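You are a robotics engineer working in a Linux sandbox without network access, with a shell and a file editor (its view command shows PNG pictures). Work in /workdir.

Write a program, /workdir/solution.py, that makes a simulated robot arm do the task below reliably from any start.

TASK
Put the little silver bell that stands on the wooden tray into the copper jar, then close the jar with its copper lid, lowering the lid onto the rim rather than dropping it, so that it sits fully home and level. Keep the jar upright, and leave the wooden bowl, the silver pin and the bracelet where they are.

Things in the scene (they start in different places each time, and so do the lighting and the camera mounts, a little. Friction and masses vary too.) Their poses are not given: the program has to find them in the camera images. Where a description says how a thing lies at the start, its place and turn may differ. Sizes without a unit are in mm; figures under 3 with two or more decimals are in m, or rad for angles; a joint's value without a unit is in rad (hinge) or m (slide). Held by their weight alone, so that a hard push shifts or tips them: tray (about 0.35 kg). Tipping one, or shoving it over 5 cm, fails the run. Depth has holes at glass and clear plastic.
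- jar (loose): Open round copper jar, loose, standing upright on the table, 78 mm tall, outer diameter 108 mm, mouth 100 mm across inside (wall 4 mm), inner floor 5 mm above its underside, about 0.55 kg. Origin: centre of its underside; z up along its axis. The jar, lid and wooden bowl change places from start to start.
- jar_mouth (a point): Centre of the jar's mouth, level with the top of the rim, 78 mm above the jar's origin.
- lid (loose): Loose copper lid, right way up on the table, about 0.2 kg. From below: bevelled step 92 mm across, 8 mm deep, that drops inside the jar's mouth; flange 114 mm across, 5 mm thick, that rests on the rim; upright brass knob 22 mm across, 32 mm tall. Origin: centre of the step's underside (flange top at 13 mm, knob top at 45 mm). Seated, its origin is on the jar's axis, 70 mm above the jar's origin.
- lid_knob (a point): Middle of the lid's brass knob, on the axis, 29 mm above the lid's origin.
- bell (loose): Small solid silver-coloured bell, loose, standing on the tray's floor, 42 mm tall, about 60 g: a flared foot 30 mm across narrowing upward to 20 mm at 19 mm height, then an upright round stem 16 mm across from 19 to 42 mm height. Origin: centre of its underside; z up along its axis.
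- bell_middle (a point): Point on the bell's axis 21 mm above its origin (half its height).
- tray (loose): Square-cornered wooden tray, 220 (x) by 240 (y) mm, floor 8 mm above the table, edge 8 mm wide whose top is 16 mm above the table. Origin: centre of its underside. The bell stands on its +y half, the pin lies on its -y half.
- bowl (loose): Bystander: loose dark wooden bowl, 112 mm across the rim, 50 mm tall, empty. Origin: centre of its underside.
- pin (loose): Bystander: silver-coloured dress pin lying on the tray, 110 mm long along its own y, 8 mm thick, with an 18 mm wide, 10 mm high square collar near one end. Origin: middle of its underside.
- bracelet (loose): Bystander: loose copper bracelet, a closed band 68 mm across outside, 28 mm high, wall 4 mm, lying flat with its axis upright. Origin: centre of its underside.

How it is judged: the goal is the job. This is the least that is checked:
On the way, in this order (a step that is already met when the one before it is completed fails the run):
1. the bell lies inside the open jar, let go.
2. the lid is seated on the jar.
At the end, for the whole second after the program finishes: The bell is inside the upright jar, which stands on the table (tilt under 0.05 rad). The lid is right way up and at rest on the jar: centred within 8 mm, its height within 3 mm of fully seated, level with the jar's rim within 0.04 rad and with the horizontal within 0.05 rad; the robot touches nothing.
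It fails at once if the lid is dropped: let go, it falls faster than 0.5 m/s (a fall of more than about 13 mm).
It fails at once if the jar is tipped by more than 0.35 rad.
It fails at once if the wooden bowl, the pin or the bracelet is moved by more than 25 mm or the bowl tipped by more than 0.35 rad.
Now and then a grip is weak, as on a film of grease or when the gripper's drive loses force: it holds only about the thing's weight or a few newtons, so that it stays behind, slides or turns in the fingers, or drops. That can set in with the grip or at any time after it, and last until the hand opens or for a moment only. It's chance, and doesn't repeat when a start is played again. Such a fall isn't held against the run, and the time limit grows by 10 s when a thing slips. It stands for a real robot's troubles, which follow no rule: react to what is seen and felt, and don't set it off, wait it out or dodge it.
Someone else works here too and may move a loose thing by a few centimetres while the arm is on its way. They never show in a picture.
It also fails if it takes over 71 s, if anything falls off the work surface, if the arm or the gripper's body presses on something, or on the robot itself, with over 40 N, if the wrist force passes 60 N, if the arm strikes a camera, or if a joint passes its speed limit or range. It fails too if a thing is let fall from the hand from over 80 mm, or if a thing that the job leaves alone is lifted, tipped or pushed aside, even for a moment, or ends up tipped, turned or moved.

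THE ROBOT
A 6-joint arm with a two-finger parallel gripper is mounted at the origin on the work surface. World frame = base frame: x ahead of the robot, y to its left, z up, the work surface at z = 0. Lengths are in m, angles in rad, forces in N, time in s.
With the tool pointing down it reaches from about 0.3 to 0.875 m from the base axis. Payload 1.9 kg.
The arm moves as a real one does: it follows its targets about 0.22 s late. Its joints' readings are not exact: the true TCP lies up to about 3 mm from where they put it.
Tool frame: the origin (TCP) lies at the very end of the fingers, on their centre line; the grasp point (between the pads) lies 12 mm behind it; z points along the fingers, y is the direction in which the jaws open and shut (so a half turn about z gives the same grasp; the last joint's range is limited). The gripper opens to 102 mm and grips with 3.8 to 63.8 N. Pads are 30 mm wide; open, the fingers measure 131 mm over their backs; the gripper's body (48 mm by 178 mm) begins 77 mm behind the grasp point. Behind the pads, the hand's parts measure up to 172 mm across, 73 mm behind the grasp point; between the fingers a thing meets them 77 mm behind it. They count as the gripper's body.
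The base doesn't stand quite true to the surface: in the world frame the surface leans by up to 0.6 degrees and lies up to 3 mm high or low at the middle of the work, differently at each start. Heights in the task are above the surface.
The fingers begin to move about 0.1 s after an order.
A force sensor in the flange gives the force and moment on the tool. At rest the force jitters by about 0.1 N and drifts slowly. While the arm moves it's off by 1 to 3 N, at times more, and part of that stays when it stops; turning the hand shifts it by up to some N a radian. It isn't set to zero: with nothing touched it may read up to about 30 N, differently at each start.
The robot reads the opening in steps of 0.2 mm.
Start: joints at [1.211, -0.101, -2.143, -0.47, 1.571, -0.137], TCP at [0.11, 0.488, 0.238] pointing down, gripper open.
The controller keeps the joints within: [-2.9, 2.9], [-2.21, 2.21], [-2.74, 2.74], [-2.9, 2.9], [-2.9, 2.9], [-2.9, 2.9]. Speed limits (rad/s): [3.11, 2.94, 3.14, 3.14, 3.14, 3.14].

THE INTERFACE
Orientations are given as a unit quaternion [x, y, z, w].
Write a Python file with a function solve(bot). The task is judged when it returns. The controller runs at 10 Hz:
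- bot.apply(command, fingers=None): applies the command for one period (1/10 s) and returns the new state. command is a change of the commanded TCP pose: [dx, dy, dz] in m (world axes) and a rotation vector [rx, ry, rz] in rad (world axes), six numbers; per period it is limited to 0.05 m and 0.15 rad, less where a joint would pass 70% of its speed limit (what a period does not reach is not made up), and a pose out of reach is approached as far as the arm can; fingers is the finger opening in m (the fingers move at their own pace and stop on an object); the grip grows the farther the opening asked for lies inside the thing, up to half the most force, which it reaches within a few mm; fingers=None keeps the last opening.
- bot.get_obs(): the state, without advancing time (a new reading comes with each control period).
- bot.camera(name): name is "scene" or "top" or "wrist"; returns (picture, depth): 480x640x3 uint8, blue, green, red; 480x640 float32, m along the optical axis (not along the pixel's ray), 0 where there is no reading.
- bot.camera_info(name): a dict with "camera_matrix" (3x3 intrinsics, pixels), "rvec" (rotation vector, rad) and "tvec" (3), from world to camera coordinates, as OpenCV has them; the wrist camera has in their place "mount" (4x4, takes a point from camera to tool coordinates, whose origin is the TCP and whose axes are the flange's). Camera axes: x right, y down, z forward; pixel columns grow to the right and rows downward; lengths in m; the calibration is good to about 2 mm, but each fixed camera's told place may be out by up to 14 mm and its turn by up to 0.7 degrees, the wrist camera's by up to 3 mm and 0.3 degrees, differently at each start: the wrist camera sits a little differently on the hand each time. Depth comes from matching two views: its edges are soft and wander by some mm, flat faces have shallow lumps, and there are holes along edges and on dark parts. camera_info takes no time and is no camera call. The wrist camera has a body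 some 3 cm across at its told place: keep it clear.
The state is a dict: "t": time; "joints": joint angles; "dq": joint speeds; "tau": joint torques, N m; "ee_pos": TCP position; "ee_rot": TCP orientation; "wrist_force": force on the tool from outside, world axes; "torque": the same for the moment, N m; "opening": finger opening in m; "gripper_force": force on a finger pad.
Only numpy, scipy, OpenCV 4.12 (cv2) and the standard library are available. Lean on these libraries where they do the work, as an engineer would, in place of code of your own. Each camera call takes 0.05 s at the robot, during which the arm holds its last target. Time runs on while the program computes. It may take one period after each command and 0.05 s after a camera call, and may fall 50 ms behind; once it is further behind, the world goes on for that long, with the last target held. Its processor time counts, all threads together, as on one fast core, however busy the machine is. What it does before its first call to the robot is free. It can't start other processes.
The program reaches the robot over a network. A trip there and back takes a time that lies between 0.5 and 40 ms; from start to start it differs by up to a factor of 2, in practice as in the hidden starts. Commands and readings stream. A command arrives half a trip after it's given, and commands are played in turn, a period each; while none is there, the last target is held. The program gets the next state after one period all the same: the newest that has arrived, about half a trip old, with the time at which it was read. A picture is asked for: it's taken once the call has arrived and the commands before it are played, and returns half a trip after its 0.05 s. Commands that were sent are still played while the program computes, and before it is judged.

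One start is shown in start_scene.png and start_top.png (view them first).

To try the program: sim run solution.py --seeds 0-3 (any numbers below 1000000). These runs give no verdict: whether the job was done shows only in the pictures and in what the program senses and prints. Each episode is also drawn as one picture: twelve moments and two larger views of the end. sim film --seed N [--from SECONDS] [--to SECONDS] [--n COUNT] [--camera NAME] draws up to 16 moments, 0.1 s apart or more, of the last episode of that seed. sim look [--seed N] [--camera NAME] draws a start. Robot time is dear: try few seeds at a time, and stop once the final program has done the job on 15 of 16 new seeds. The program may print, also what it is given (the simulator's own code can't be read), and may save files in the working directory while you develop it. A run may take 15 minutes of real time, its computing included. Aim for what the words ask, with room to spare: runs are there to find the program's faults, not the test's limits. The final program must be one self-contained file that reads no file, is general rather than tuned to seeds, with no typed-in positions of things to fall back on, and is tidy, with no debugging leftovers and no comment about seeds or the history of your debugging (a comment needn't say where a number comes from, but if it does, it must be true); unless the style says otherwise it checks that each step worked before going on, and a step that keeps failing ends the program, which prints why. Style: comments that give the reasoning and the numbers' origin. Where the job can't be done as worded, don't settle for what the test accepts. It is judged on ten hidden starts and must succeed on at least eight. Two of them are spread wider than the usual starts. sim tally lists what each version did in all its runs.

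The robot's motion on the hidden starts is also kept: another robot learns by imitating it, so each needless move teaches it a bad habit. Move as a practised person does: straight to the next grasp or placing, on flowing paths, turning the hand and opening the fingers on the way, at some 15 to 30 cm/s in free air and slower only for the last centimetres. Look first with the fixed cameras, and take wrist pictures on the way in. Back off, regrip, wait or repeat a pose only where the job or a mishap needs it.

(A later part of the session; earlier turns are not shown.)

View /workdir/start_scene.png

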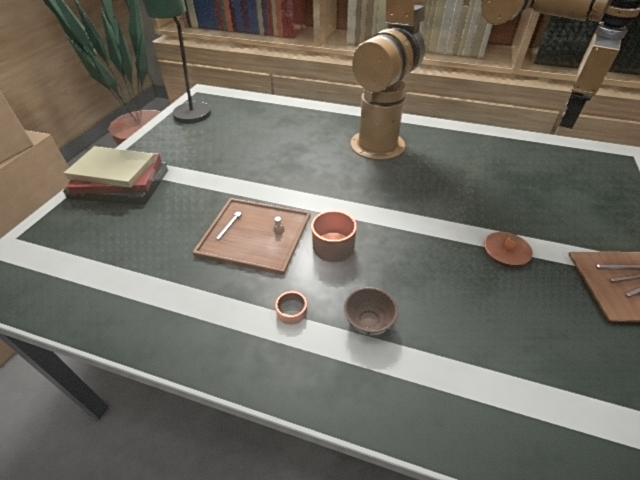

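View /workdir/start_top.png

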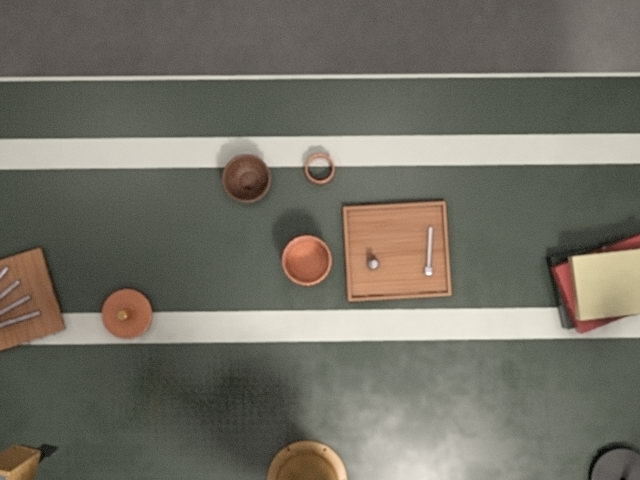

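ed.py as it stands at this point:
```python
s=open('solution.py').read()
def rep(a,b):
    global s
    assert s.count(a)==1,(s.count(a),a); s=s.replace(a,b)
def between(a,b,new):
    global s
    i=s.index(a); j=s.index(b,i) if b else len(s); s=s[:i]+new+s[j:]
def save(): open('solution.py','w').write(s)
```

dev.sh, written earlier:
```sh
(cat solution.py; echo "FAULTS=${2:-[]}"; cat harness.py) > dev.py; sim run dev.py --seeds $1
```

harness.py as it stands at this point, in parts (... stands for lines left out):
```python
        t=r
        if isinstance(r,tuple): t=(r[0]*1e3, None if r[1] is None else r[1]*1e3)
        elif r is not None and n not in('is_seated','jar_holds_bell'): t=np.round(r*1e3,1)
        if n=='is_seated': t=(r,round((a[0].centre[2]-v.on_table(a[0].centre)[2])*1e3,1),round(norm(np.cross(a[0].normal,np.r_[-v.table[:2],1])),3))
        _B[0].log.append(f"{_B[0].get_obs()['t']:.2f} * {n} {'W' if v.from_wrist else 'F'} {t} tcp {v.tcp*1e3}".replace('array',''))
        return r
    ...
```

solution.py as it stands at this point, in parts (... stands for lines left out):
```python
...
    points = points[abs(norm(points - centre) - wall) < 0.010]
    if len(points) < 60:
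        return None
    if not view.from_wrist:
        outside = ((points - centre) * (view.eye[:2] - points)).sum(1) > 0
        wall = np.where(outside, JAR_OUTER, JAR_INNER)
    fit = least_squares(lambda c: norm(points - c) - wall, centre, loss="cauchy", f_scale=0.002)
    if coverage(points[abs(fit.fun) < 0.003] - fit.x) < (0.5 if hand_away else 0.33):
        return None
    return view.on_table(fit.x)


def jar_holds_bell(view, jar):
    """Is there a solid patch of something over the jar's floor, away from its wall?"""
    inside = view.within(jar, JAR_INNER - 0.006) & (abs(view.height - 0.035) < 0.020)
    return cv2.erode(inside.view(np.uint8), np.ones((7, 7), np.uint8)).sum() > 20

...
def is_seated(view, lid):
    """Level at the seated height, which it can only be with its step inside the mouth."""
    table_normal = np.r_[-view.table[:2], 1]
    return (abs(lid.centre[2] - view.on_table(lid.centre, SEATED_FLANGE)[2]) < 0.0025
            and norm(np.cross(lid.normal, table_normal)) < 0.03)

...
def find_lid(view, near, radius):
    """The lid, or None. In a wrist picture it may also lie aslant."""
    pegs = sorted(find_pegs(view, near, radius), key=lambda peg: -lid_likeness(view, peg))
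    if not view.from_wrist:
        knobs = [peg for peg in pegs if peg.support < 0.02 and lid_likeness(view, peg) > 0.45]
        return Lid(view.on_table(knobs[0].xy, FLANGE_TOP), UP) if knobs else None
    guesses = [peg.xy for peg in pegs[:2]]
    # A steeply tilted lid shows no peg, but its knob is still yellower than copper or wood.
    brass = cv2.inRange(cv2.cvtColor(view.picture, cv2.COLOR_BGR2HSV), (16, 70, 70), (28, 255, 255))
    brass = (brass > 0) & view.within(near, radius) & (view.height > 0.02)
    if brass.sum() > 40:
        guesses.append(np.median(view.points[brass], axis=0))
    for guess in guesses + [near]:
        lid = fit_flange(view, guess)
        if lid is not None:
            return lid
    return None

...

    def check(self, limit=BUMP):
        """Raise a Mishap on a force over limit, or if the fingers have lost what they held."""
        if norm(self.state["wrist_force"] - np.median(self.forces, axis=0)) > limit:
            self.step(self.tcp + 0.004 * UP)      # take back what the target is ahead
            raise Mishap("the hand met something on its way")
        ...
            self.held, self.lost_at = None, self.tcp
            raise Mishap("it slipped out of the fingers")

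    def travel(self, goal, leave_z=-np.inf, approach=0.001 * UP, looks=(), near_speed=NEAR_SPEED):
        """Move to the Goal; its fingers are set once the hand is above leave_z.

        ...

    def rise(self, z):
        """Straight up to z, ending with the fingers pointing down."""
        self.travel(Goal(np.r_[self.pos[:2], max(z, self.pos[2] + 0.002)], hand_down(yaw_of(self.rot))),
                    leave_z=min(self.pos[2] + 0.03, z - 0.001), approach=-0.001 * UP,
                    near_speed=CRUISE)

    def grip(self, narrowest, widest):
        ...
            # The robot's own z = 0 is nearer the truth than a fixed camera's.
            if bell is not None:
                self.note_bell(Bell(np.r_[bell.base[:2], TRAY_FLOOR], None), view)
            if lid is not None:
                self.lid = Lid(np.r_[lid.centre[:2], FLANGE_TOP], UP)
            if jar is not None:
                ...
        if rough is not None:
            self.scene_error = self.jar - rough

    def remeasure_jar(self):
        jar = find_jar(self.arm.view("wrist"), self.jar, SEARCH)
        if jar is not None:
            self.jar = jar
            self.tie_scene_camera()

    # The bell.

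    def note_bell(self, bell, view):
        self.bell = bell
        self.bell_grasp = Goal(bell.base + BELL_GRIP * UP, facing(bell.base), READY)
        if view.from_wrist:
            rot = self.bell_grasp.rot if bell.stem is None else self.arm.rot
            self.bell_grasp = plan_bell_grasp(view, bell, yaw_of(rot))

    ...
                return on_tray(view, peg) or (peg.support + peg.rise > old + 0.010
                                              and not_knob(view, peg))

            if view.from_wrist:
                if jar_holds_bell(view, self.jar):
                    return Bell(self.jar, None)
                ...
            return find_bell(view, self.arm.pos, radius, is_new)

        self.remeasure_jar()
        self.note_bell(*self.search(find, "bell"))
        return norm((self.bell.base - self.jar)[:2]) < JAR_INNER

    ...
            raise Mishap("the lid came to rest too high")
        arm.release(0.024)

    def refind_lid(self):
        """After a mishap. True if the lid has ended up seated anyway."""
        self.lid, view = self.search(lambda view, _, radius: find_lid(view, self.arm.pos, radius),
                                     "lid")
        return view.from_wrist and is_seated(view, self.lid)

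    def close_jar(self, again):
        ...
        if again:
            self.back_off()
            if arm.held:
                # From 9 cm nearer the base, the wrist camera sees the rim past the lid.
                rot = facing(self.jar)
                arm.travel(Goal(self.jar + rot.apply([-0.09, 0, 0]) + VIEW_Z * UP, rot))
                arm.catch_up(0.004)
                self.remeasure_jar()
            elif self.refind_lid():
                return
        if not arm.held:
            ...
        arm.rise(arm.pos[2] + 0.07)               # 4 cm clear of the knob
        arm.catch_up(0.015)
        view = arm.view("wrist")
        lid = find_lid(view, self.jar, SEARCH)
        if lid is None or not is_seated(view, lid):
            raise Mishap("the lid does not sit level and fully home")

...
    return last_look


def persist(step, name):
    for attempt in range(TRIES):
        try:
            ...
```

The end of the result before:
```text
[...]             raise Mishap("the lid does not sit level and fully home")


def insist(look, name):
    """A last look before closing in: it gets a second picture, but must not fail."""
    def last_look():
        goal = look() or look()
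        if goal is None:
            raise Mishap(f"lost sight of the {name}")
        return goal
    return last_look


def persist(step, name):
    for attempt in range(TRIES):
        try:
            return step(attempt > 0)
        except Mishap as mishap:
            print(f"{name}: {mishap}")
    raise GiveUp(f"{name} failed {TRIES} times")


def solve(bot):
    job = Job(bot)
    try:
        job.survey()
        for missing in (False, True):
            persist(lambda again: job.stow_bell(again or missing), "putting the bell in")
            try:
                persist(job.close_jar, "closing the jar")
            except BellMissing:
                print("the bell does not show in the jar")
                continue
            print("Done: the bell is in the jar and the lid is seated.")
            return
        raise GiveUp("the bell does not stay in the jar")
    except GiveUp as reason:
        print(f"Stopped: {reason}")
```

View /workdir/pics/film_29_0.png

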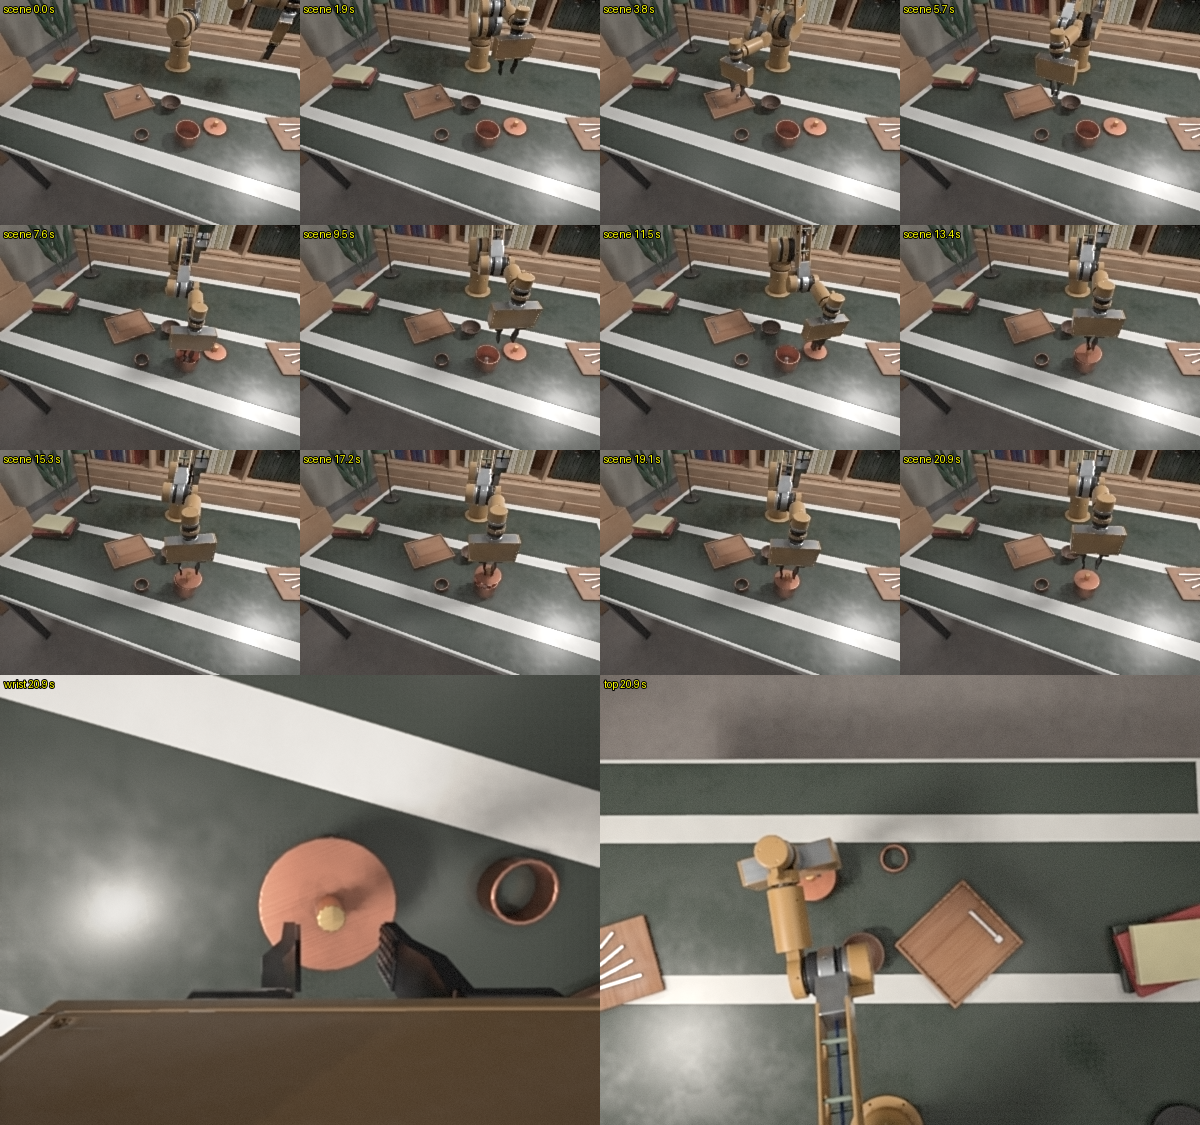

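```bash
cd /workdir; cat > e10.py <<'E'
from ed import *
between('        if norm(self.state["wrist_force"] - np.median(self.forces, axis=0)) > limit',"    def travel(",'''        bumped = norm(self.state["wrist_force"] - np.median(self.forces, axis=0)) > limit
        slipped = self.held and self.state["opening"] < SQUEEZE + 0.004
        if slipped:
            self.held, self.lost_at = None, self.tcp
        # Take back what the target is ahead, or the hand would run on into the obstacle,
        # or down onto the thing it has just lost.
        if bumped or (slipped and self.pos[2] < self.tcp[2]):
            self.step(self.tcp + 0.004 * UP)
        if slipped or bumped:
            raise Mishap("it slipped out of the fingers" if slipped else "the hand met something")

''')
between("            if view.from_wrist:\n                if jar_holds","        self.note_bell(*",'''            if not view.from_wrist:
                return find_bell(view, self.arm.pos, radius, is_new)
            # The jar is placed afresh, or its own wall could pass for something inside it.
            jar = find_jar(view, self.jar, SEARCH)
            if jar is not None:
                self.jar = jar
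                if jar_holds_bell(view, jar):
                    self.tie_scene_camera()
                    return Bell(jar, None)
            return self.find_fallen_bell(view, self.arm.pos, radius)

''')
between("    def remeasure_jar","    # The bell.","")
between("                # From 9 cm nearer","            elif self.refind_lid","                self.look_past_lid()\n")
rep('''    def refind_lid''','''    def look_past_lid(self):
        """After a bad landing: from 9 cm nearer the base the wrist camera sees the rim again."""
        rot = facing(self.jar)
        self.arm.travel(Goal(self.jar + rot.apply([-0.09, 0, 0]) + VIEW_Z * UP, rot))
        self.arm.catch_up(0.004)
        jar = find_jar(self.arm.view("wrist"), self.jar, SEARCH)
        if jar is not None:
            self.jar = jar
            self.tie_scene_camera()

    def refind_lid''')
between("            if lid is not None:\n                self.lid_in_hand","    def look_past_lid",'''            if lid is None:
                return None
            self.lid_in_hand = Lid(*view.rot.inv().apply([lid.centre - view.tcp, lid.normal]))
            # The lid hides the jar from the wrist, so the scene camera watches for a shove.
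            # It repeats to 1 or 2 mm: below 3 mm the wrist camera's place is the better one.
            rough = find_jar(arm.view("scene"), self.jar, SEARCH)
            if rough is not None and self.scene_error is not None:
                moved = (rough + self.scene_error - self.jar) * [1, 1, 0]
                if norm(moved) > 0.003:
                    self.jar = self.jar + moved
            return pose()

        # The descent is straight from where the step is 20 mm above the rim.
        leave_z = max(self.clear_z(LID_GRIP + FLANGE_TOP, FLANGE_RADIUS), self.lid.centre[2] + 0.04)
        arm.travel(pose(), leave_z, approach=0.025 * UP, near_speed=0.045,
                   looks=[(0.19, look), (0.045, insist(look, "lid"))])
        # In a weak grip the knob may slide up until the fingertips meet the flange.
        rest_z = arm.touch_down(self.jar[2] + SEATED_FLANGE - 0.006)
        # With its step on the rim, the lid's middle stands 4 to 8 mm too high. But so does
        # the hand if the knob has slid down, and a picture tells the two apart.
        if rest_z > pose().pos[2] - HOVER + 0.003:
            view = arm.view("wrist")
            if not is_seated(view, fit_flange(view, view.tcp)):
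                raise Mishap("the lid came to rest too high")
        arm.release(0.024)

''')
rep("    return (abs(lid.centre[2] - view","    return (lid is not None\n            and abs(lid.centre[2] - view")
rep("return view.from_wrist and is_seated","return is_seated")
rep('''        lid = find_lid(view, self.jar, SEARCH)
        if lid is None or not is_seated(view, lid):''','''        if not is_seated(view, find_lid(view, self.jar, SEARCH)):''')
between("def persist",None,'''def persist(step, name, again=False):
    """Run a step; after a mishap it is told to recover first."""
    for _ in range(TRIES):
        try:
            return step(again)
        except Mishap as mishap:
            print(f"{name}: {mishap}")
            again = True
    raise GiveUp(f"{name} failed {TRIES} times")


def solve(bot):
    job = Job(bot)
    try:
        job.survey()
        # That the bell is in the jar is checked on the way to the lid, without stopping.
        for again in (False, True):
            persist(job.stow_bell, "putting the bell in", again)
            try:
                persist(job.close_jar, "closing the jar")
            except BellMissing:
                print("the bell does not show in the jar")
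            else:
                print("Done: the bell is in the jar and the lid is seated.")
                return
        raise GiveUp("the bell does not stay in the jar")
    except GiveUp as reason:
        print(f"Stopped: {reason}")
''')
rep('''        self.travel(Goal(np.r_[self.pos[:2], max(z, self.pos[2] + 0.002)], hand_down(yaw_of(self.rot))),
                    leave_z=min(self.pos[2] + 0.03, z - 0.001), approach=-0.001 * UP,
''','''        goal = Goal(np.r_[self.pos[:2], max(z, self.pos[2] + 0.002)], hand_down(yaw_of(self.rot)))
        self.travel(goal, leave_z=min(self.pos[2] + 0.03, z - 0.001), approach=-0.001 * UP,
''')
save()
E
python3 e10.py; sed -i "s/if n=='is_seated':/if n=='is_seated' and a[0] is not None:/" harness.py; awk 'length>100{print FNR": "$0}' solution.py; sed -n '1,/^class Job/p' solution.py;  sh dev.sh 8 "[(2,22,2)]"; sh dev.sh 9 "[(2,6,2)]"; sh dev.sh 10 "[(1,18,3)]"
```

```text
241:     """Standing on the tray's floor? Even in a corner, a good quarter of the surroundings is that."""
249:     pegs = [peg for peg in find_pegs(view, near, radius) if peg.support < 0.02 and accept(view, peg)]
399:         own = (abs(along) < 0.025) & (abs(aside) < np.interp(along, [-0.021, 0.003], [0.019, 0.011]))
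547:                       Rotation.from_rotvec(shift[3:]) * Rotation.from_rotvec(share * turn) * start_rot,
"""Put the bell into the jar, then close the jar with its lid.

The fixed cameras say roughly where things are (their mounts may be out by 2 to
3 cm at the table). The wrist camera corrects each goal on the way in. The jar's
rim and the lid in the hand are both measured by the wrist camera, with the hand
turned the same way, so the errors of its mount and of the joints cancel where it
matters: the lid's step has only 4 mm of play. Both placings end by touch.

Lengths are in m. A "height" is above the table; z is in the robot's frame.
"""
from collections import deque, namedtuple
from copy import copy

import cv2
import numpy as np
from scipy import ndimage
from scipy.optimize import least_squares
from scipy.spatial.transform import Rotation

# Sizes from the task description.
JAR_HEIGHT, JAR_FLOOR, JAR_INNER, JAR_OUTER = 0.078, 0.005, 0.050, 0.054
FLANGE_RADIUS, FLANGE_TOP, KNOB_WIDTH = 0.057, 0.013, 0.022
SEATED_FLANGE = 0.070 + FLANGE_TOP
BELL_HEIGHT, STEM_WIDTH, FOOT_WIDTH = 0.042, 0.016, 0.030
TRAY_FLOOR, BOWL_HEIGHT = 0.008, 0.050
PERIOD, EXPOSURE = 0.1, 0.05

# Grasps.
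BELL_GRIP = 0.022      # fingertips over the bell's underside: 3 mm clear of the flared foot
LID_GRIP = 0.005       # fingertips over the flange: 27 mm of the knob are in the hand
READY = 0.055          # opening on the way in: 16 mm to spare on either side of the knob
SQUEEZE = 0.008        # asked opening: full grip on stem or knob, and a loss shows at once

# Motion.
CRUISE, NEAR_SPEED = 0.28, 0.07   # m/s in free air, and over the last 2.5 cm
CREEP = 0.010          # m/s into a contact: the arm's 0.22 s lag then adds only about 2 mm
HOVER = 0.003          # the creep starts this far above the expected contact
ACCEL, TURN_RATE = 0.7, 1.1       # m/s^2 and rad/s, well inside the controller's limits
BEND = 0.045           # height of the curves that join rising, crossing and descending
INNER_REACH = 0.37     # paths bow round the base, clear of the 0.3 m the arm can't enter
TOUCH, BUMP = 3.5, 14.0           # N; the force reading is off by 1 to 3 N in motion

SEARCH = 0.10          # a fixed camera's error plus a shove of a few centimetres
VIEW_Z = 0.17          # from here the wrist camera overlooks some 35 by 60 cm of table
TRIES = 6              # at some 5 s a try, about what the time limit allows
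UP = np.array([0.0, 0.0, 1.0])

Peg = namedtuple("Peg", "xy support rise cells tops")
Bell = namedtuple("Bell", "base stem")    # point under its middle; stem direction if it lies
Lid = namedtuple("Lid", "centre normal")  # of the flange's upper face
Goal = namedtuple("Goal", "pos rot fingers", defaults=[None])


class Mishap(Exception):
    """A step went wrong and may be tried again."""


class BellMissing(Exception):
    """The look back on the way to the lid shows an empty jar."""


class GiveUp(Exception):
    """The job can't be finished."""


def norm(v):
    return np.linalg.norm(v, axis=-1)


def hand_down(yaw):
    """Fingers straight down, the tool's x (the camera's side) along yaw."""
    return Rotation.from_euler("xz", [np.pi, yaw])


def yaw_of(rot):
    x_axis = rot.apply([1, 0, 0])
    return np.arctan2(x_axis[1], x_axis[0])


def facing(point):
    """Everything here is round, so the hand just turns with the base."""
    return hand_down(np.arctan2(point[1], point[0]))


def tilt_to(normal):
    """Turn from upright to normal. Under 0.025 rad it is only the table's lean and noise."""
    if normal[2] > np.cos(0.025):
        return Rotation.identity()
    return Rotation.align_vectors([normal], [UP])[0]


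# ------------------------------------------------------------------ perception

def fit_plane(points, tolerance):
    """(a, b, c) of the main plane z = ax + by + c by RANSAC, or None.

    Points under a plane count against it, so that the table wins over the tray.
    """
    if len(points) < 100:
        return None
    points = points[::len(points) // 1500 + 1].astype(float)
    design, z = np.c_[points[:, :2], np.ones(len(points))], points[:, 2]
    picks = np.random.default_rng(0).integers(len(z), size=(60, 3))
    planes = (np.linalg.pinv(design[picks]) @ z[picks][..., None])[..., 0]
    error = z - planes @ design.T
    plane = planes[np.argmax((abs(error) < tolerance).sum(1) - (error < -2 * tolerance).sum(1))]
    for _ in range(3):
        close = abs(z - design @ plane) < tolerance
        plane = np.linalg.lstsq(design[close], z[close], rcond=None)[0]
    return plane


def coverage(offsets):
    """Share of the full circle, in 10 degree sectors, in which there are points."""
    return len(np.unique(np.degrees(np.arctan2(offsets[:, 1], offsets[:, 0])) // 10)) / 36


class View:
    """One picture as points in the robot's frame, with their heights over the table."""

    def __init__(self, picture, depth, info, tcp=None, rot=None):
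        self.picture, self.tcp, self.rot = picture, tcp, rot
        self.from_wrist = "mount" in info
        k = np.asarray(info["camera_matrix"], np.float32)
        rows, cols = (np.arange(n, dtype=np.float32) for n in depth.shape)
        local = cv2.merge([(cols - k[0, 2]) / k[0, 0] * depth,
                           (rows[:, None] - k[1, 2]) / k[1, 1] * depth, depth])
        if self.from_wrist:
            mount = np.asarray(info["mount"])
            pose = np.c_[rot.as_matrix(), tcp] @ mount
            # The hand: all behind the fingertips and within the body's thickness,
            # widened by 5 pixels for the depth's soft edges.
            tool = self.in_tool = cv2.transform(local, mount[:3])
            hand = (depth > 0) & (tool[..., 2] < -0.001) & (abs(tool[..., 0]) < 0.032)
            self.hand = cv2.dilate(hand.view(np.uint8), np.ones((11, 11), np.uint8)) > 0
        else:
            to_world = cv2.Rodrigues(np.asarray(info["rvec"], float))[0].T
            pose = np.c_[to_world, -to_world @ np.ravel(info["tvec"])]
            self.hand = np.zeros(depth.shape, bool)
        self.eye = pose[:, 3]
        # Next to the hand or the picture's border, an outline may not be the thing's own.
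        self.cut = cv2.dilate(self.hand.view(np.uint8), np.ones((5, 5), np.uint8),
                              borderType=cv2.BORDER_CONSTANT, borderValue=1) > 0
        self.points = cv2.transform(local, pose)
        self.x, self.y, self.z = cv2.split(self.points)
        # A fixed camera's errors can put the table up to about 4 cm off z = 0.
        self.valid = (depth > 0) & ~self.hand & (self.z > -0.045)
        sample = self.points[::6, ::6][self.valid[::6, ::6]]
        sample = sample[(sample[:, 2] < 0.045) & (norm(sample[:, :2]) < 1.0) & (sample[:, 0] > 0.1)]
        self.table = fit_plane(sample, 0.0015 if self.from_wrist else 0.004)
        if self.table is None:                    # a useless picture: nothing is found in it
            self.table, self.valid = np.zeros(3), np.zeros_like(self.valid)
        self.height = self.over(self.table)

    def over(self, plane):
        a, b, c = map(float, plane)
        return self.z - (a * self.x + b * self.y + c)

    def on_table(self, xy, height=0.0):
        return np.array([xy[0], xy[1], self.table @ [xy[0], xy[1], 1] + height])

    def within(self, centre, radius):
        dx, dy = self.x - float(centre[0]), self.y - float(centre[1])
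        return self.valid & (dx * dx + dy * dy < radius ** 2)

    def without(self, mask):
        other = copy(self)
        other.valid = self.valid & ~mask
        return other

    def without_arm(self):
        """For a fixed camera: the arm's soft edges trail false points down to the table."""
        arm = self.valid & (self.height > 0.125)
        return self.without(cv2.dilate(arm.view(np.uint8), np.ones((15, 15), np.uint8)) > 0)

    def grid(self, mask, centre, radius, cell):
        """Map from above of the greatest height (-1: unseen), its corner, each point's cell."""
        corner, n = np.asarray(centre[:2]) - radius, int(2 * radius / cell) + 2
        index = tuple(np.rint((c[mask] - c0) / cell).astype(int)
                      for c, c0 in zip((self.x, self.y), corner))
        tops = np.full(n * n, -1, np.float32)
        np.maximum.at(tops, index[0] * n + index[1], self.height[mask])
        return tops.reshape(n, n), corner, index


def find_pegs(view, near, radius):
    """Small things that stand out from what they rest on: the bell and the lid's knob."""
    cell = 0.002 if view.from_wrist else 0.004
    mask = view.within(near, radius + 0.05) & (view.height < 0.14)
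    if not mask.any():
        return []
    tops, corner, index = view.grid(mask, near, radius + 0.05, cell)
    seen = tops > -1
    filled = tops[tuple(ndimage.distance_transform_edt(~seen, return_distances=False,
                                                       return_indices=True))]
    # Opening with a disc wider than the bell's foot leaves the supporting surfaces.
    size = int(0.044 / cell) | 1
    ground = cv2.morphologyEx(filled, cv2.MORPH_OPEN,
                              cv2.getStructuringElement(cv2.MORPH_ELLIPSE, (size, size)))
    # 12 mm: over the pin (10) and the tray's edge (8), under a lying bell's stem (16).
    raised = tops - ground > 0.012
    labels, _ = ndimage.label(ndimage.binary_dilation(raised), np.ones((3, 3)))
    labels *= raised
    cut = set(labels[index][view.cut[mask]])
    # A real thing has a top; the false points that trail from an edge lie on steep slopes only.
    level = cv2.morphologyEx(view.height, cv2.MORPH_GRADIENT, np.ones((3, 3), np.uint8)) < 0.005
    solid = np.bincount(labels[index][level[mask]], minlength=labels.max() + 1) > 40
    # The rings of the jar, bowl and bracelet are larger than this. The scene camera's slanting
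    # view smears a peg along the line of sight.
    longest = 0.058 if view.from_wrist else 0.080
    pegs = []
    for label, box in enumerate(ndimage.find_objects(labels), 1):
        blob = labels[box] == label
        cells = corner + cell * (np.argwhere(blob) + [box[0].start, box[1].start])
        sides = np.array(cv2.minAreaRect(cells.astype(np.float32))[1]) + cell
        support = float(np.median(ground[box][blob]))
        rise = float(tops[box][blob].max()) - support
        if (0.011 < sides.min() < 0.042 and sides.max() < longest and 0.019 < rise < 0.052
                and label not in cut and (solid[label] or not view.from_wrist)
                and norm(cells.mean(0) - near[:2]) < radius):
            pegs.append(Peg(cells.mean(0), support, rise, cells, tops[box][blob] - support))
    return pegs


def lid_likeness(view, peg):
    """Near 1 if the peg stands on a disc of the flange's size with a step down around it."""
    mask = view.within(peg.xy, 0.080)
    distance, height = norm(view.points[mask][:, :2] - peg.xy), view.height[mask]
    disc, around = height[(distance > 0.024) & (distance < 0.048)], height[distance > 0.066]
    if min(len(disc), len(around)) < 20:
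        return 0.0
    level = max(np.median(disc), FLANGE_TOP)
    return np.mean(abs(disc - level) < 0.0045) * np.mean(abs(around - level) > 0.009)


def not_knob(view, peg):
    return lid_likeness(view, peg) < 0.4


def on_tray(view, peg):
    """Standing on the tray's floor? Even in a corner, a good quarter of the surroundings is that."""
    height = view.height[view.within(peg.xy, 0.11)]
    return (peg.rise > 0.028 and peg.support < 0.014 and not_knob(view, peg)
            and np.mean(abs(height - TRAY_FLOOR) < 0.004) > 0.25)


def find_bell(view, near, radius, accept=not_knob):
    """The bell, standing or lying, or None."""
    pegs = [peg for peg in find_pegs(view, near, radius) if peg.support < 0.02 and accept(view, peg)]
    if not pegs:
        return None
    peg = max(pegs, key=lambda p: p.tops.sum())   # the bulkiest: scraps of other things are thin
    # Lying, it is no higher than its foot is wide. The fixed cameras are too coarse to tell.
    if peg.rise > (BELL_HEIGHT + FOOT_WIDTH) / 2 or not view.from_wrist:
        top = peg.cells[peg.tops > peg.rise - 0.006]
        return Bell(view.on_table(top.mean(0), peg.support), None)
    offsets = peg.cells - peg.xy
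    stem = np.linalg.svd(offsets, full_matrices=False)[2][0]
    if (offsets @ stem) @ peg.tops > 0:           # the stem is the lower end
        stem = -stem
    along = offsets @ stem
    middle = peg.xy + stem * (along.min() + along.max()) / 2
    return Bell(view.on_table(middle, peg.support), np.r_[stem, 0.0])


def find_jar(view, near, radius, hand_away=False):
    """Centre of the jar's underside, or None."""
    cell, wall = 0.004, (JAR_INNER + JAR_OUTER) / 2
    region = view.within(near, radius + 0.07)
    if hand_away:                                 # leave out the robot's round base
        region &= ~view.within((0, 0), 0.2)
    else:                                         # look underneath the hand and the lid
        region &= view.height < JAR_HEIGHT + 0.004
    # Only the jar makes a free-standing ring above the bowl's height.
    tops, corner, _ = view.grid(region & (view.height > BOWL_HEIGHT + 0.003),
                                near, radius + 0.07, cell)
    distance = cell * np.hypot(*np.mgrid[-18:19, -18:19])
    ring = abs(distance - wall) < 0.005
    free = (abs(distance - wall) > 0.012) & (distance < 0.073)
    kernel = ring / ring.sum() - free / free.sum()
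    votes = cv2.filter2D(np.float32(tops > 0), -1, kernel, borderType=cv2.BORDER_CONSTANT)
    centre = corner + cell * np.array(np.unravel_index(votes.argmax(), votes.shape))

    # The wrist camera resolves the top of the rim; the fixed ones need the wall too,
    # and see its outside where it faces them and its inside elsewhere.
    lowest = JAR_HEIGHT - 0.007 if view.from_wrist else 0.020
    points = view.points[region & (view.height > lowest)][:, :2].astype(float)
    points = points[abs(norm(points - centre) - wall) < 0.010]
    if len(points) < 60:
        return None
    if not view.from_wrist:
        outside = ((points - centre) * (view.eye[:2] - points)).sum(1) > 0
        wall = np.where(outside, JAR_OUTER, JAR_INNER)
    fit = least_squares(lambda c: norm(points - c) - wall, centre, loss="cauchy", f_scale=0.002)
    if coverage(points[abs(fit.fun) < 0.003] - fit.x) < (0.5 if hand_away else 0.33):
        return None
    return view.on_table(fit.x)


def jar_holds_bell(view, jar):
    """Is there a solid patch of something over the jar's floor, away from its wall?"""
    inside = view.within(jar, JAR_INNER - 0.006) & (abs(view.height - 0.035) < 0.020)
    return cv2.erode(inside.view(np.uint8), np.ones((7, 7), np.uint8)).sum() > 20


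def bell_overhang(view):
< truncated lines 311-360 >
        return Lid(view.on_table(knobs[0].xy, FLANGE_TOP), UP) if knobs else None
    guesses = [peg.xy for peg in pegs[:2]]
    # A steeply tilted lid shows no peg, but its knob is still yellower than copper or wood.
    brass = cv2.inRange(cv2.cvtColor(view.picture, cv2.COLOR_BGR2HSV), (16, 70, 70), (28, 255, 255))
    brass = (brass > 0) & view.within(near, radius) & (view.height > 0.02)
    if brass.sum() > 40:
        guesses.append(np.median(view.points[brass], axis=0))
    for guess in guesses + [near]:
        lid = fit_flange(view, guess)
        if lid is not None:
            return lid
    return None


# ---------------------------------------------------------------------- grasps

def lowest_tips(obstacles, xy, yaw, opening):
    """The lowest z to which the open fingers can come down among the obstacle points."""
    x, y, _ = abs(hand_down(yaw).inv().apply(obstacles - np.r_[xy, 0])).T
    behind_pad = y - opening / 2
    # In the wrist pictures a finger is about 8 mm thick at its tip and flares to 22 mm some
    # 40 mm higher. 3 mm are added all round for the camera's mount.
    under = (x < 0.018) & (behind_pad > -0.003) & (behind_pad < 0.025)
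    flare = np.interp(behind_pad[under], [0.011, 0.025], [0.0, 0.035])
    needed = np.sort(obstacles[under, 2] - flare)
    return needed[-5] + 0.002 if len(needed) >= 5 else -np.inf    # a few may be stray readings


def plan_bell_grasp(view, bell, yaw_now):
    """The roomiest grasp that fits, with little turning: a fallen bell may lie hemmed in."""
    base, stem = bell
    outward = np.arctan2(base[1], base[0])
    points = view.points[view.within(base, 0.09)]
    offsets = (points - base)[:, :2]
    if stem is None:
        own = norm(offsets) < FOOT_WIDTH / 2 + 0.004
        # Options: place, turn, opening, and the least and greatest height of the fingertips.
        options = [(base, outward + turn, opening, BELL_GRIP, BELL_GRIP + 0.010)
                   for turn in np.radians([0, 30, -30, 60, -60, 90])
                   for opening in (READY, 0.040, 0.030)]
    else:
        along, aside = offsets @ stem[:2], offsets @ [-stem[1], stem[0]]
        own = (abs(along) < 0.025) & (abs(aside) < np.interp(along, [-0.021, 0.003], [0.019, 0.011]))
        # Of the two equal turns take the nearer, but keep the last joint within its range.
        yaw = np.arctan2(stem[1], stem[0])
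        yaw += np.pi * np.round((np.clip(yaw_now, outward - 0.6, outward + 0.6) - yaw) / np.pi)
        # Best, the 30 mm pads take the stem alone; the thicker foot can be pinched higher up.
        # Either can also be taken by its very end.
        options = ([(base + shift * stem, yaw, opening, 0.003, 0.007)
                    for shift in (0.014, 0.026) for opening in (0.044, 0.034, 0.028, 0.025)]
                   + [(base - shift * stem, yaw, 0.038, 0.011, 0.014) for shift in (0.012, 0.028)])

    def rate(place, yaw, opening, low, high):
        tips = max(low, lowest_tips(points[~own], place[:2], yaw, opening) - base[2])
        cost = (50 * max(0.0, tips - high) + 3 * tips - opening + 2 * norm(place - base)
                + 0.03 * abs(yaw - yaw_now))
        return cost, Goal(place + tips * UP, hand_down(yaw), opening)

    return min((rate(*option) for option in options), key=lambda rated: rated[0])[1]


# ---------------------------------------------------------------------- motion

def route(start, goal, leave_z, approach):
    """Points of a flowing path, and the share of the hand's turn that is done at each.

    It rises straight to leave_z, curves over, and ends straight from goal + approach.
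    """
    def curve(a, b, c):
        t = np.linspace(0, 1, 30)[:, None]
        return (1 - t) ** 2 * a + 2 * t * (1 - t) * b + t ** 2 * c

    leave, arrive = np.r_[start[:2], max(start[2], leave_z)], goal + approach
    bend = min(BEND, norm((arrive - leave)[:2]) / 2)
    first = leave + UP * (bend if leave_z > start[2] else 0.0)
    second = arrive + approach / norm(approach) * bend
    run = (second - first) * min(0.5, 0.09 / max(norm(second - first), 1e-6))
    arch = np.vstack([curve(leave, first, first + run),
                      np.linspace(first + run, second - run, 60),
                      curve(second - run, second, arrive)])
    across = norm(arch[:, :2] - leave[:2])
    across /= max(across.max(), 1e-6)
    # Bow outward just enough to stay within reach.
    radius = norm(arch[:, :2])
    hump = np.sin(np.pi * across)
    lack = min(INNER_REACH, radius[0], radius[-1]) - radius
    bow = max(0.0, (lack / np.maximum(hump, 0.3)).max())
    arch[:, :2] *= (1 + bow * hump / radius)[:, None]
    turned = across if bend == BEND else np.linspace(0, 1, len(arch))
    return (np.vstack([np.linspace(start, leave, 30), arch, np.linspace(arrive, goal, 40)]),
            np.r_[np.zeros(30), turned, np.ones(40)])


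def timetable(points, turned, angle, near_speed):
    """Times for a path under the speed, bend and acceleration limits.

    Returns them with rows of (x, y, z, share of the turn, length left).
    """
    steps = np.maximum(norm(np.diff(points, axis=0)),
                       abs(np.diff(turned)) * angle * CRUISE / TURN_RATE) + 1e-9
    along = np.r_[0, np.cumsum(steps)]
    s, ds = np.linspace(0, along[-1], max(int(along[-1] / 0.002), 8), retstep=True)
    path = np.column_stack([np.interp(s, along, column) for column in (*points.T, turned)])
    left = s[-1] - s
    curvature = norm(np.gradient(np.gradient(path[:, :3], ds, axis=0), ds, axis=0))
    limit = np.minimum(np.where(left < 0.025, near_speed, CRUISE) ** 2,
                       1.5 * ACCEL / np.clip(curvature, 1e-6, 300))
    limit[[0, -1]] = 0
    # The speed squared may change by 2 * ACCEL a metre, forward and backward.
    ramp = 2 * ACCEL * s
    limit = np.minimum.accumulate(limit - ramp) + ramp
    limit = np.minimum.accumulate((limit + ramp)[::-1])[::-1] - ramp
    speed = np.sqrt(np.maximum(limit, 1e-12))
    return np.r_[0, np.cumsum(2 * ds / (speed[1:] + speed[:-1]))], np.c_[path, left]


class Arm:
    """Keeps the commanded pose, follows paths and watches the force and the grip."""

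    def __init__(self, bot):
        self.bot, self.state = bot, bot.get_obs()
        self.pos, self.rot = self.tcp, Rotation.from_quat(self.state["ee_rot"])
        self.held = None                          # width of the thing in the fingers
        self.lost_at = None                       # where a thing last slipped out
        # The sensor has no zero and drifts, so forces count from their recent median.
        self.forces = deque([self.state["wrist_force"]], maxlen=9)

    @property
    def tcp(self):
        return np.array(self.state["ee_pos"], float)

    def step(self, pos=None, rot=None, fingers=None):
        pos = self.pos if pos is None else pos
        rot = self.rot if rot is None else rot
        move, turn = pos - self.pos, (rot * self.rot.inv()).as_rotvec()
        # Stay under the controller's limits, beyond which it would drop part of the step.
        share = 1 / max(1.0, norm(move) / 0.045, norm(turn) / 0.14)
        self.state = self.bot.apply(share * np.r_[move, turn], fingers)
        self.pos, self.rot = self.pos + share * move, Rotation.from_rotvec(share * turn) * self.rot
        self.forces.append(self.state["wrist_force"])

    def view(self, camera):
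        before = self.bot.get_obs()
        picture, depth = self.bot.camera(camera)
        after = self.state = self.bot.get_obs()
        # A picture shows the start of its 0.05 s: take the hand's pose at that moment.
        share = 1 - EXPOSURE / max(after["t"] - before["t"], EXPOSURE)
        tcp = (1 - share) * np.asarray(before["ee_pos"]) + share * np.asarray(after["ee_pos"])
        rot = Rotation.from_quat([before["ee_rot"], after["ee_rot"]]).mean([1 - share, share])
        return View(picture, depth, self.bot.camera_info(camera), tcp, rot)

    def check(self, limit=BUMP):
        """Raise a Mishap on a force over limit, or if the fingers have lost what they held."""
        bumped = norm(self.state["wrist_force"] - np.median(self.forces, axis=0)) > limit
        slipped = self.held and self.state["opening"] < SQUEEZE + 0.004
        if slipped:
            self.held, self.lost_at = None, self.tcp
        # Take back what the target is ahead, or the hand would run on into the obstacle,
        # or down onto the thing it has just lost.
        if bumped or (slipped and self.pos[2] < self.tcp[2]):
            self.step(self.tcp + 0.004 * UP)
        if slipped or bumped:
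            raise Mishap("it slipped out of the fingers" if slipped else "the hand met something")

    def travel(self, goal, leave_z=-np.inf, approach=0.001 * UP, looks=(), near_speed=NEAR_SPEED):
        """Move to the Goal; its fingers are set once the hand is above leave_z.

        looks holds (distance, function) pairs. The function is called with that much
        path left (if negative: that much done) and may return a better Goal, which is
        blended in without stopping.
        """
        pos, rot, fingers = goal
        start_rot = self.rot
        turn = (rot * start_rot.inv()).as_rotvec()
        times, path = timetable(*route(self.pos, pos, leave_z, approach), norm(turn), near_speed)
        looks = sorted(((d if d > 0 else max(path[0, 4] + d, 0.0), look) for d, look in looks),
                       key=lambda pair: pair[0])
        wanted, shift = np.zeros(6), np.zeros(6)
        clock, pace, left = 0.0, 1.0, path[0, 4]
        while clock < times[-1] or norm(wanted - shift) > 1e-6:
            gap = wanted - shift
            size = max(norm(gap[:3]), 0.15 * norm(gap[3:]))
            shift += gap * (1.0 if size < 0.001 else min(0.5, 0.012 / size))
            # A late, large correction holds up the descent until the hand is in line.
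            late = size > 0.006 and left < norm(approach) + 0.035
            pace = pace / 4 if late else min(1.0, pace + 0.35)
            clock += pace * PERIOD
            *point, share, left = (np.interp(clock, times, column) for column in path.T)
            clear = self.tcp[2] > leave_z - 0.005
            self.step(point + shift[:3],
                      Rotation.from_rotvec(shift[3:]) * Rotation.from_rotvec(share * turn) * start_rot,
                      fingers if clear or left < norm(approach) else None)
            self.check(BUMP if left > 0.02 else 2 * TOUCH)    # slow, the reading is steadier
            if looks and left <= looks[-1][0]:
                look = looks.pop()[1]
                while looks and left <= looks[-1][0] and looks[-1][1] is look:
                    looks.pop()                   # on a short path several fall due at once
                better = look()
                if better is not None:
                    wanted = np.r_[better.pos - pos, (better.rot * rot.inv()).as_rotvec()]
                    fingers = better.fingers

    def catch_up(self, tolerance):
        """Let the lagging arm come within tolerance of its target."""
        for _ in range(10):
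            if norm(self.tcp - self.pos) < tolerance:
                return
            self.step()
            self.check()
        self.pos, self.rot = self.tcp, Rotation.from_quat(self.state["ee_rot"])
        raise Mishap("the arm did not reach its target")

    def rise(self, z):
        """Straight up to z, ending with the fingers pointing down."""
        goal = Goal(np.r_[self.pos[:2], max(z, self.pos[2] + 0.002)], hand_down(yaw_of(self.rot)))
        self.travel(goal, leave_z=min(self.pos[2] + 0.03, z - 0.001), approach=-0.001 * UP,
                    near_speed=CRUISE)

    def grip(self, narrowest, widest):
        """Close the fingers and check that what they hold has the right width."""
        self.catch_up(0.004)                      # the rest is made up before the fingers start
        for tick in range(12):
            before = self.state["opening"]
            self.step(fingers=SQUEEZE)
            if tick >= 2 and before - self.state["opening"] < 0.0007:
                break
        width = self.state["opening"]
        if not narrowest - 0.003 < width < widest + 0.003:
            raise Mishap(f"the fingers closed to {1000 * width:.0f} mm")
        self.held = width

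    def release(self, room):
        """Open the fingers by room."""
        opening, self.held = self.state["opening"] + room, None
        for _ in range(8):
            self.step(fingers=opening)
            if self.state["opening"] > opening - room / 2:
                return
        raise GiveUp("the fingers do not open")

    def touch_down(self, lowest_z):
        """Creep down until what is held rests on something; returns the TCP's z there."""
        free = np.median(self.forces, axis=0)[2]
        while self.state["wrist_force"][2] - free < TOUCH:
            if self.pos[2] < lowest_z:
                raise Mishap("nothing was felt where it should have come to rest")
            self.check()
            self.step(self.pos - CREEP * PERIOD * UP)
        z = self.tcp[2]
        self.step(np.r_[self.pos[:2], z])         # the target is ahead of the arm: stop pressing
        return z


# --------------------------------------------------------------------- the job

class Job:
seed 8: ran (23.09 s, 0.17 s of it while the program computed)
  peaks (forces smoothed over 0.04 s; joint_speed as a share of its limit): {'wrist_N': 11.19, 'joint_speed': 0.26}; upsets: ['jar was moved 16 mm at 7.4 s']
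  printed:
    closing the jar: it slipped out of the fingers
    Done: the bell is in the jar and the lid is seated.
    log 74722 t 21.7333
    8.22 * find_jar W [356.6 439.1   1.9]
    21.73 * find_lid W (([358.2, 440.1,  84.1]), ([   0.5,    6.8, 1000. ]))
    21.73 * is_seated W (np.True_, np.float64(82.2), np.float64(0.002))
seed 8 drawn, picture: /workdir/pics/film_31_8.png
1 run
seed 9: ran (16.43 s, 0.11 s of it while the program computed)
  peaks (forces smoothed over 0.04 s; joint_speed as a share of its limit): {'wrist_N': 10.52, 'joint_speed': 0.26}; upsets: ['jar was moved 22 mm at 5.7 s']
  printed:
    Done: the bell is in the jar and the lid is seated.
    log 40449 t 15.1333
    6.62 * find_jar W [568.  122.1  -1.5]
    15.13 * find_lid W (([569.7, 122.1,  81. ]), ([   3.7,    7.7, 1000. ]))
    15.13 * is_seated W (np.True_, np.float64(83.0), np.float64(0.001))
seed 9 drawn, picture: /workdir/pics/film_32_9.png
1 run
seed 10: ran (23.0 s, 0.21 s of it while the program computed)
  peaks (forces smoothed over 0.04 s; joint_speed as a share of its limit): {'wrist_N': 7.8, 'joint_speed': 0.42}
  printed:
    putting the bell in: it slipped out of the fingers
    Done: the bell is in the jar and the lid is seated.
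    log 57452 t 21.6417
    13.22 * find_jar W [609.7 153.5   0. ]
    21.64 * find_lid W (([611. , 153.5,  82.4]), ([   8.4,   -2.7, 1000. ]))
    21.64 * is_seated W (np.True_, np.float64(82.7), np.float64(0.002))
seed 10 drawn, picture: /workdir/pics/film_33_10.png
1 run
```

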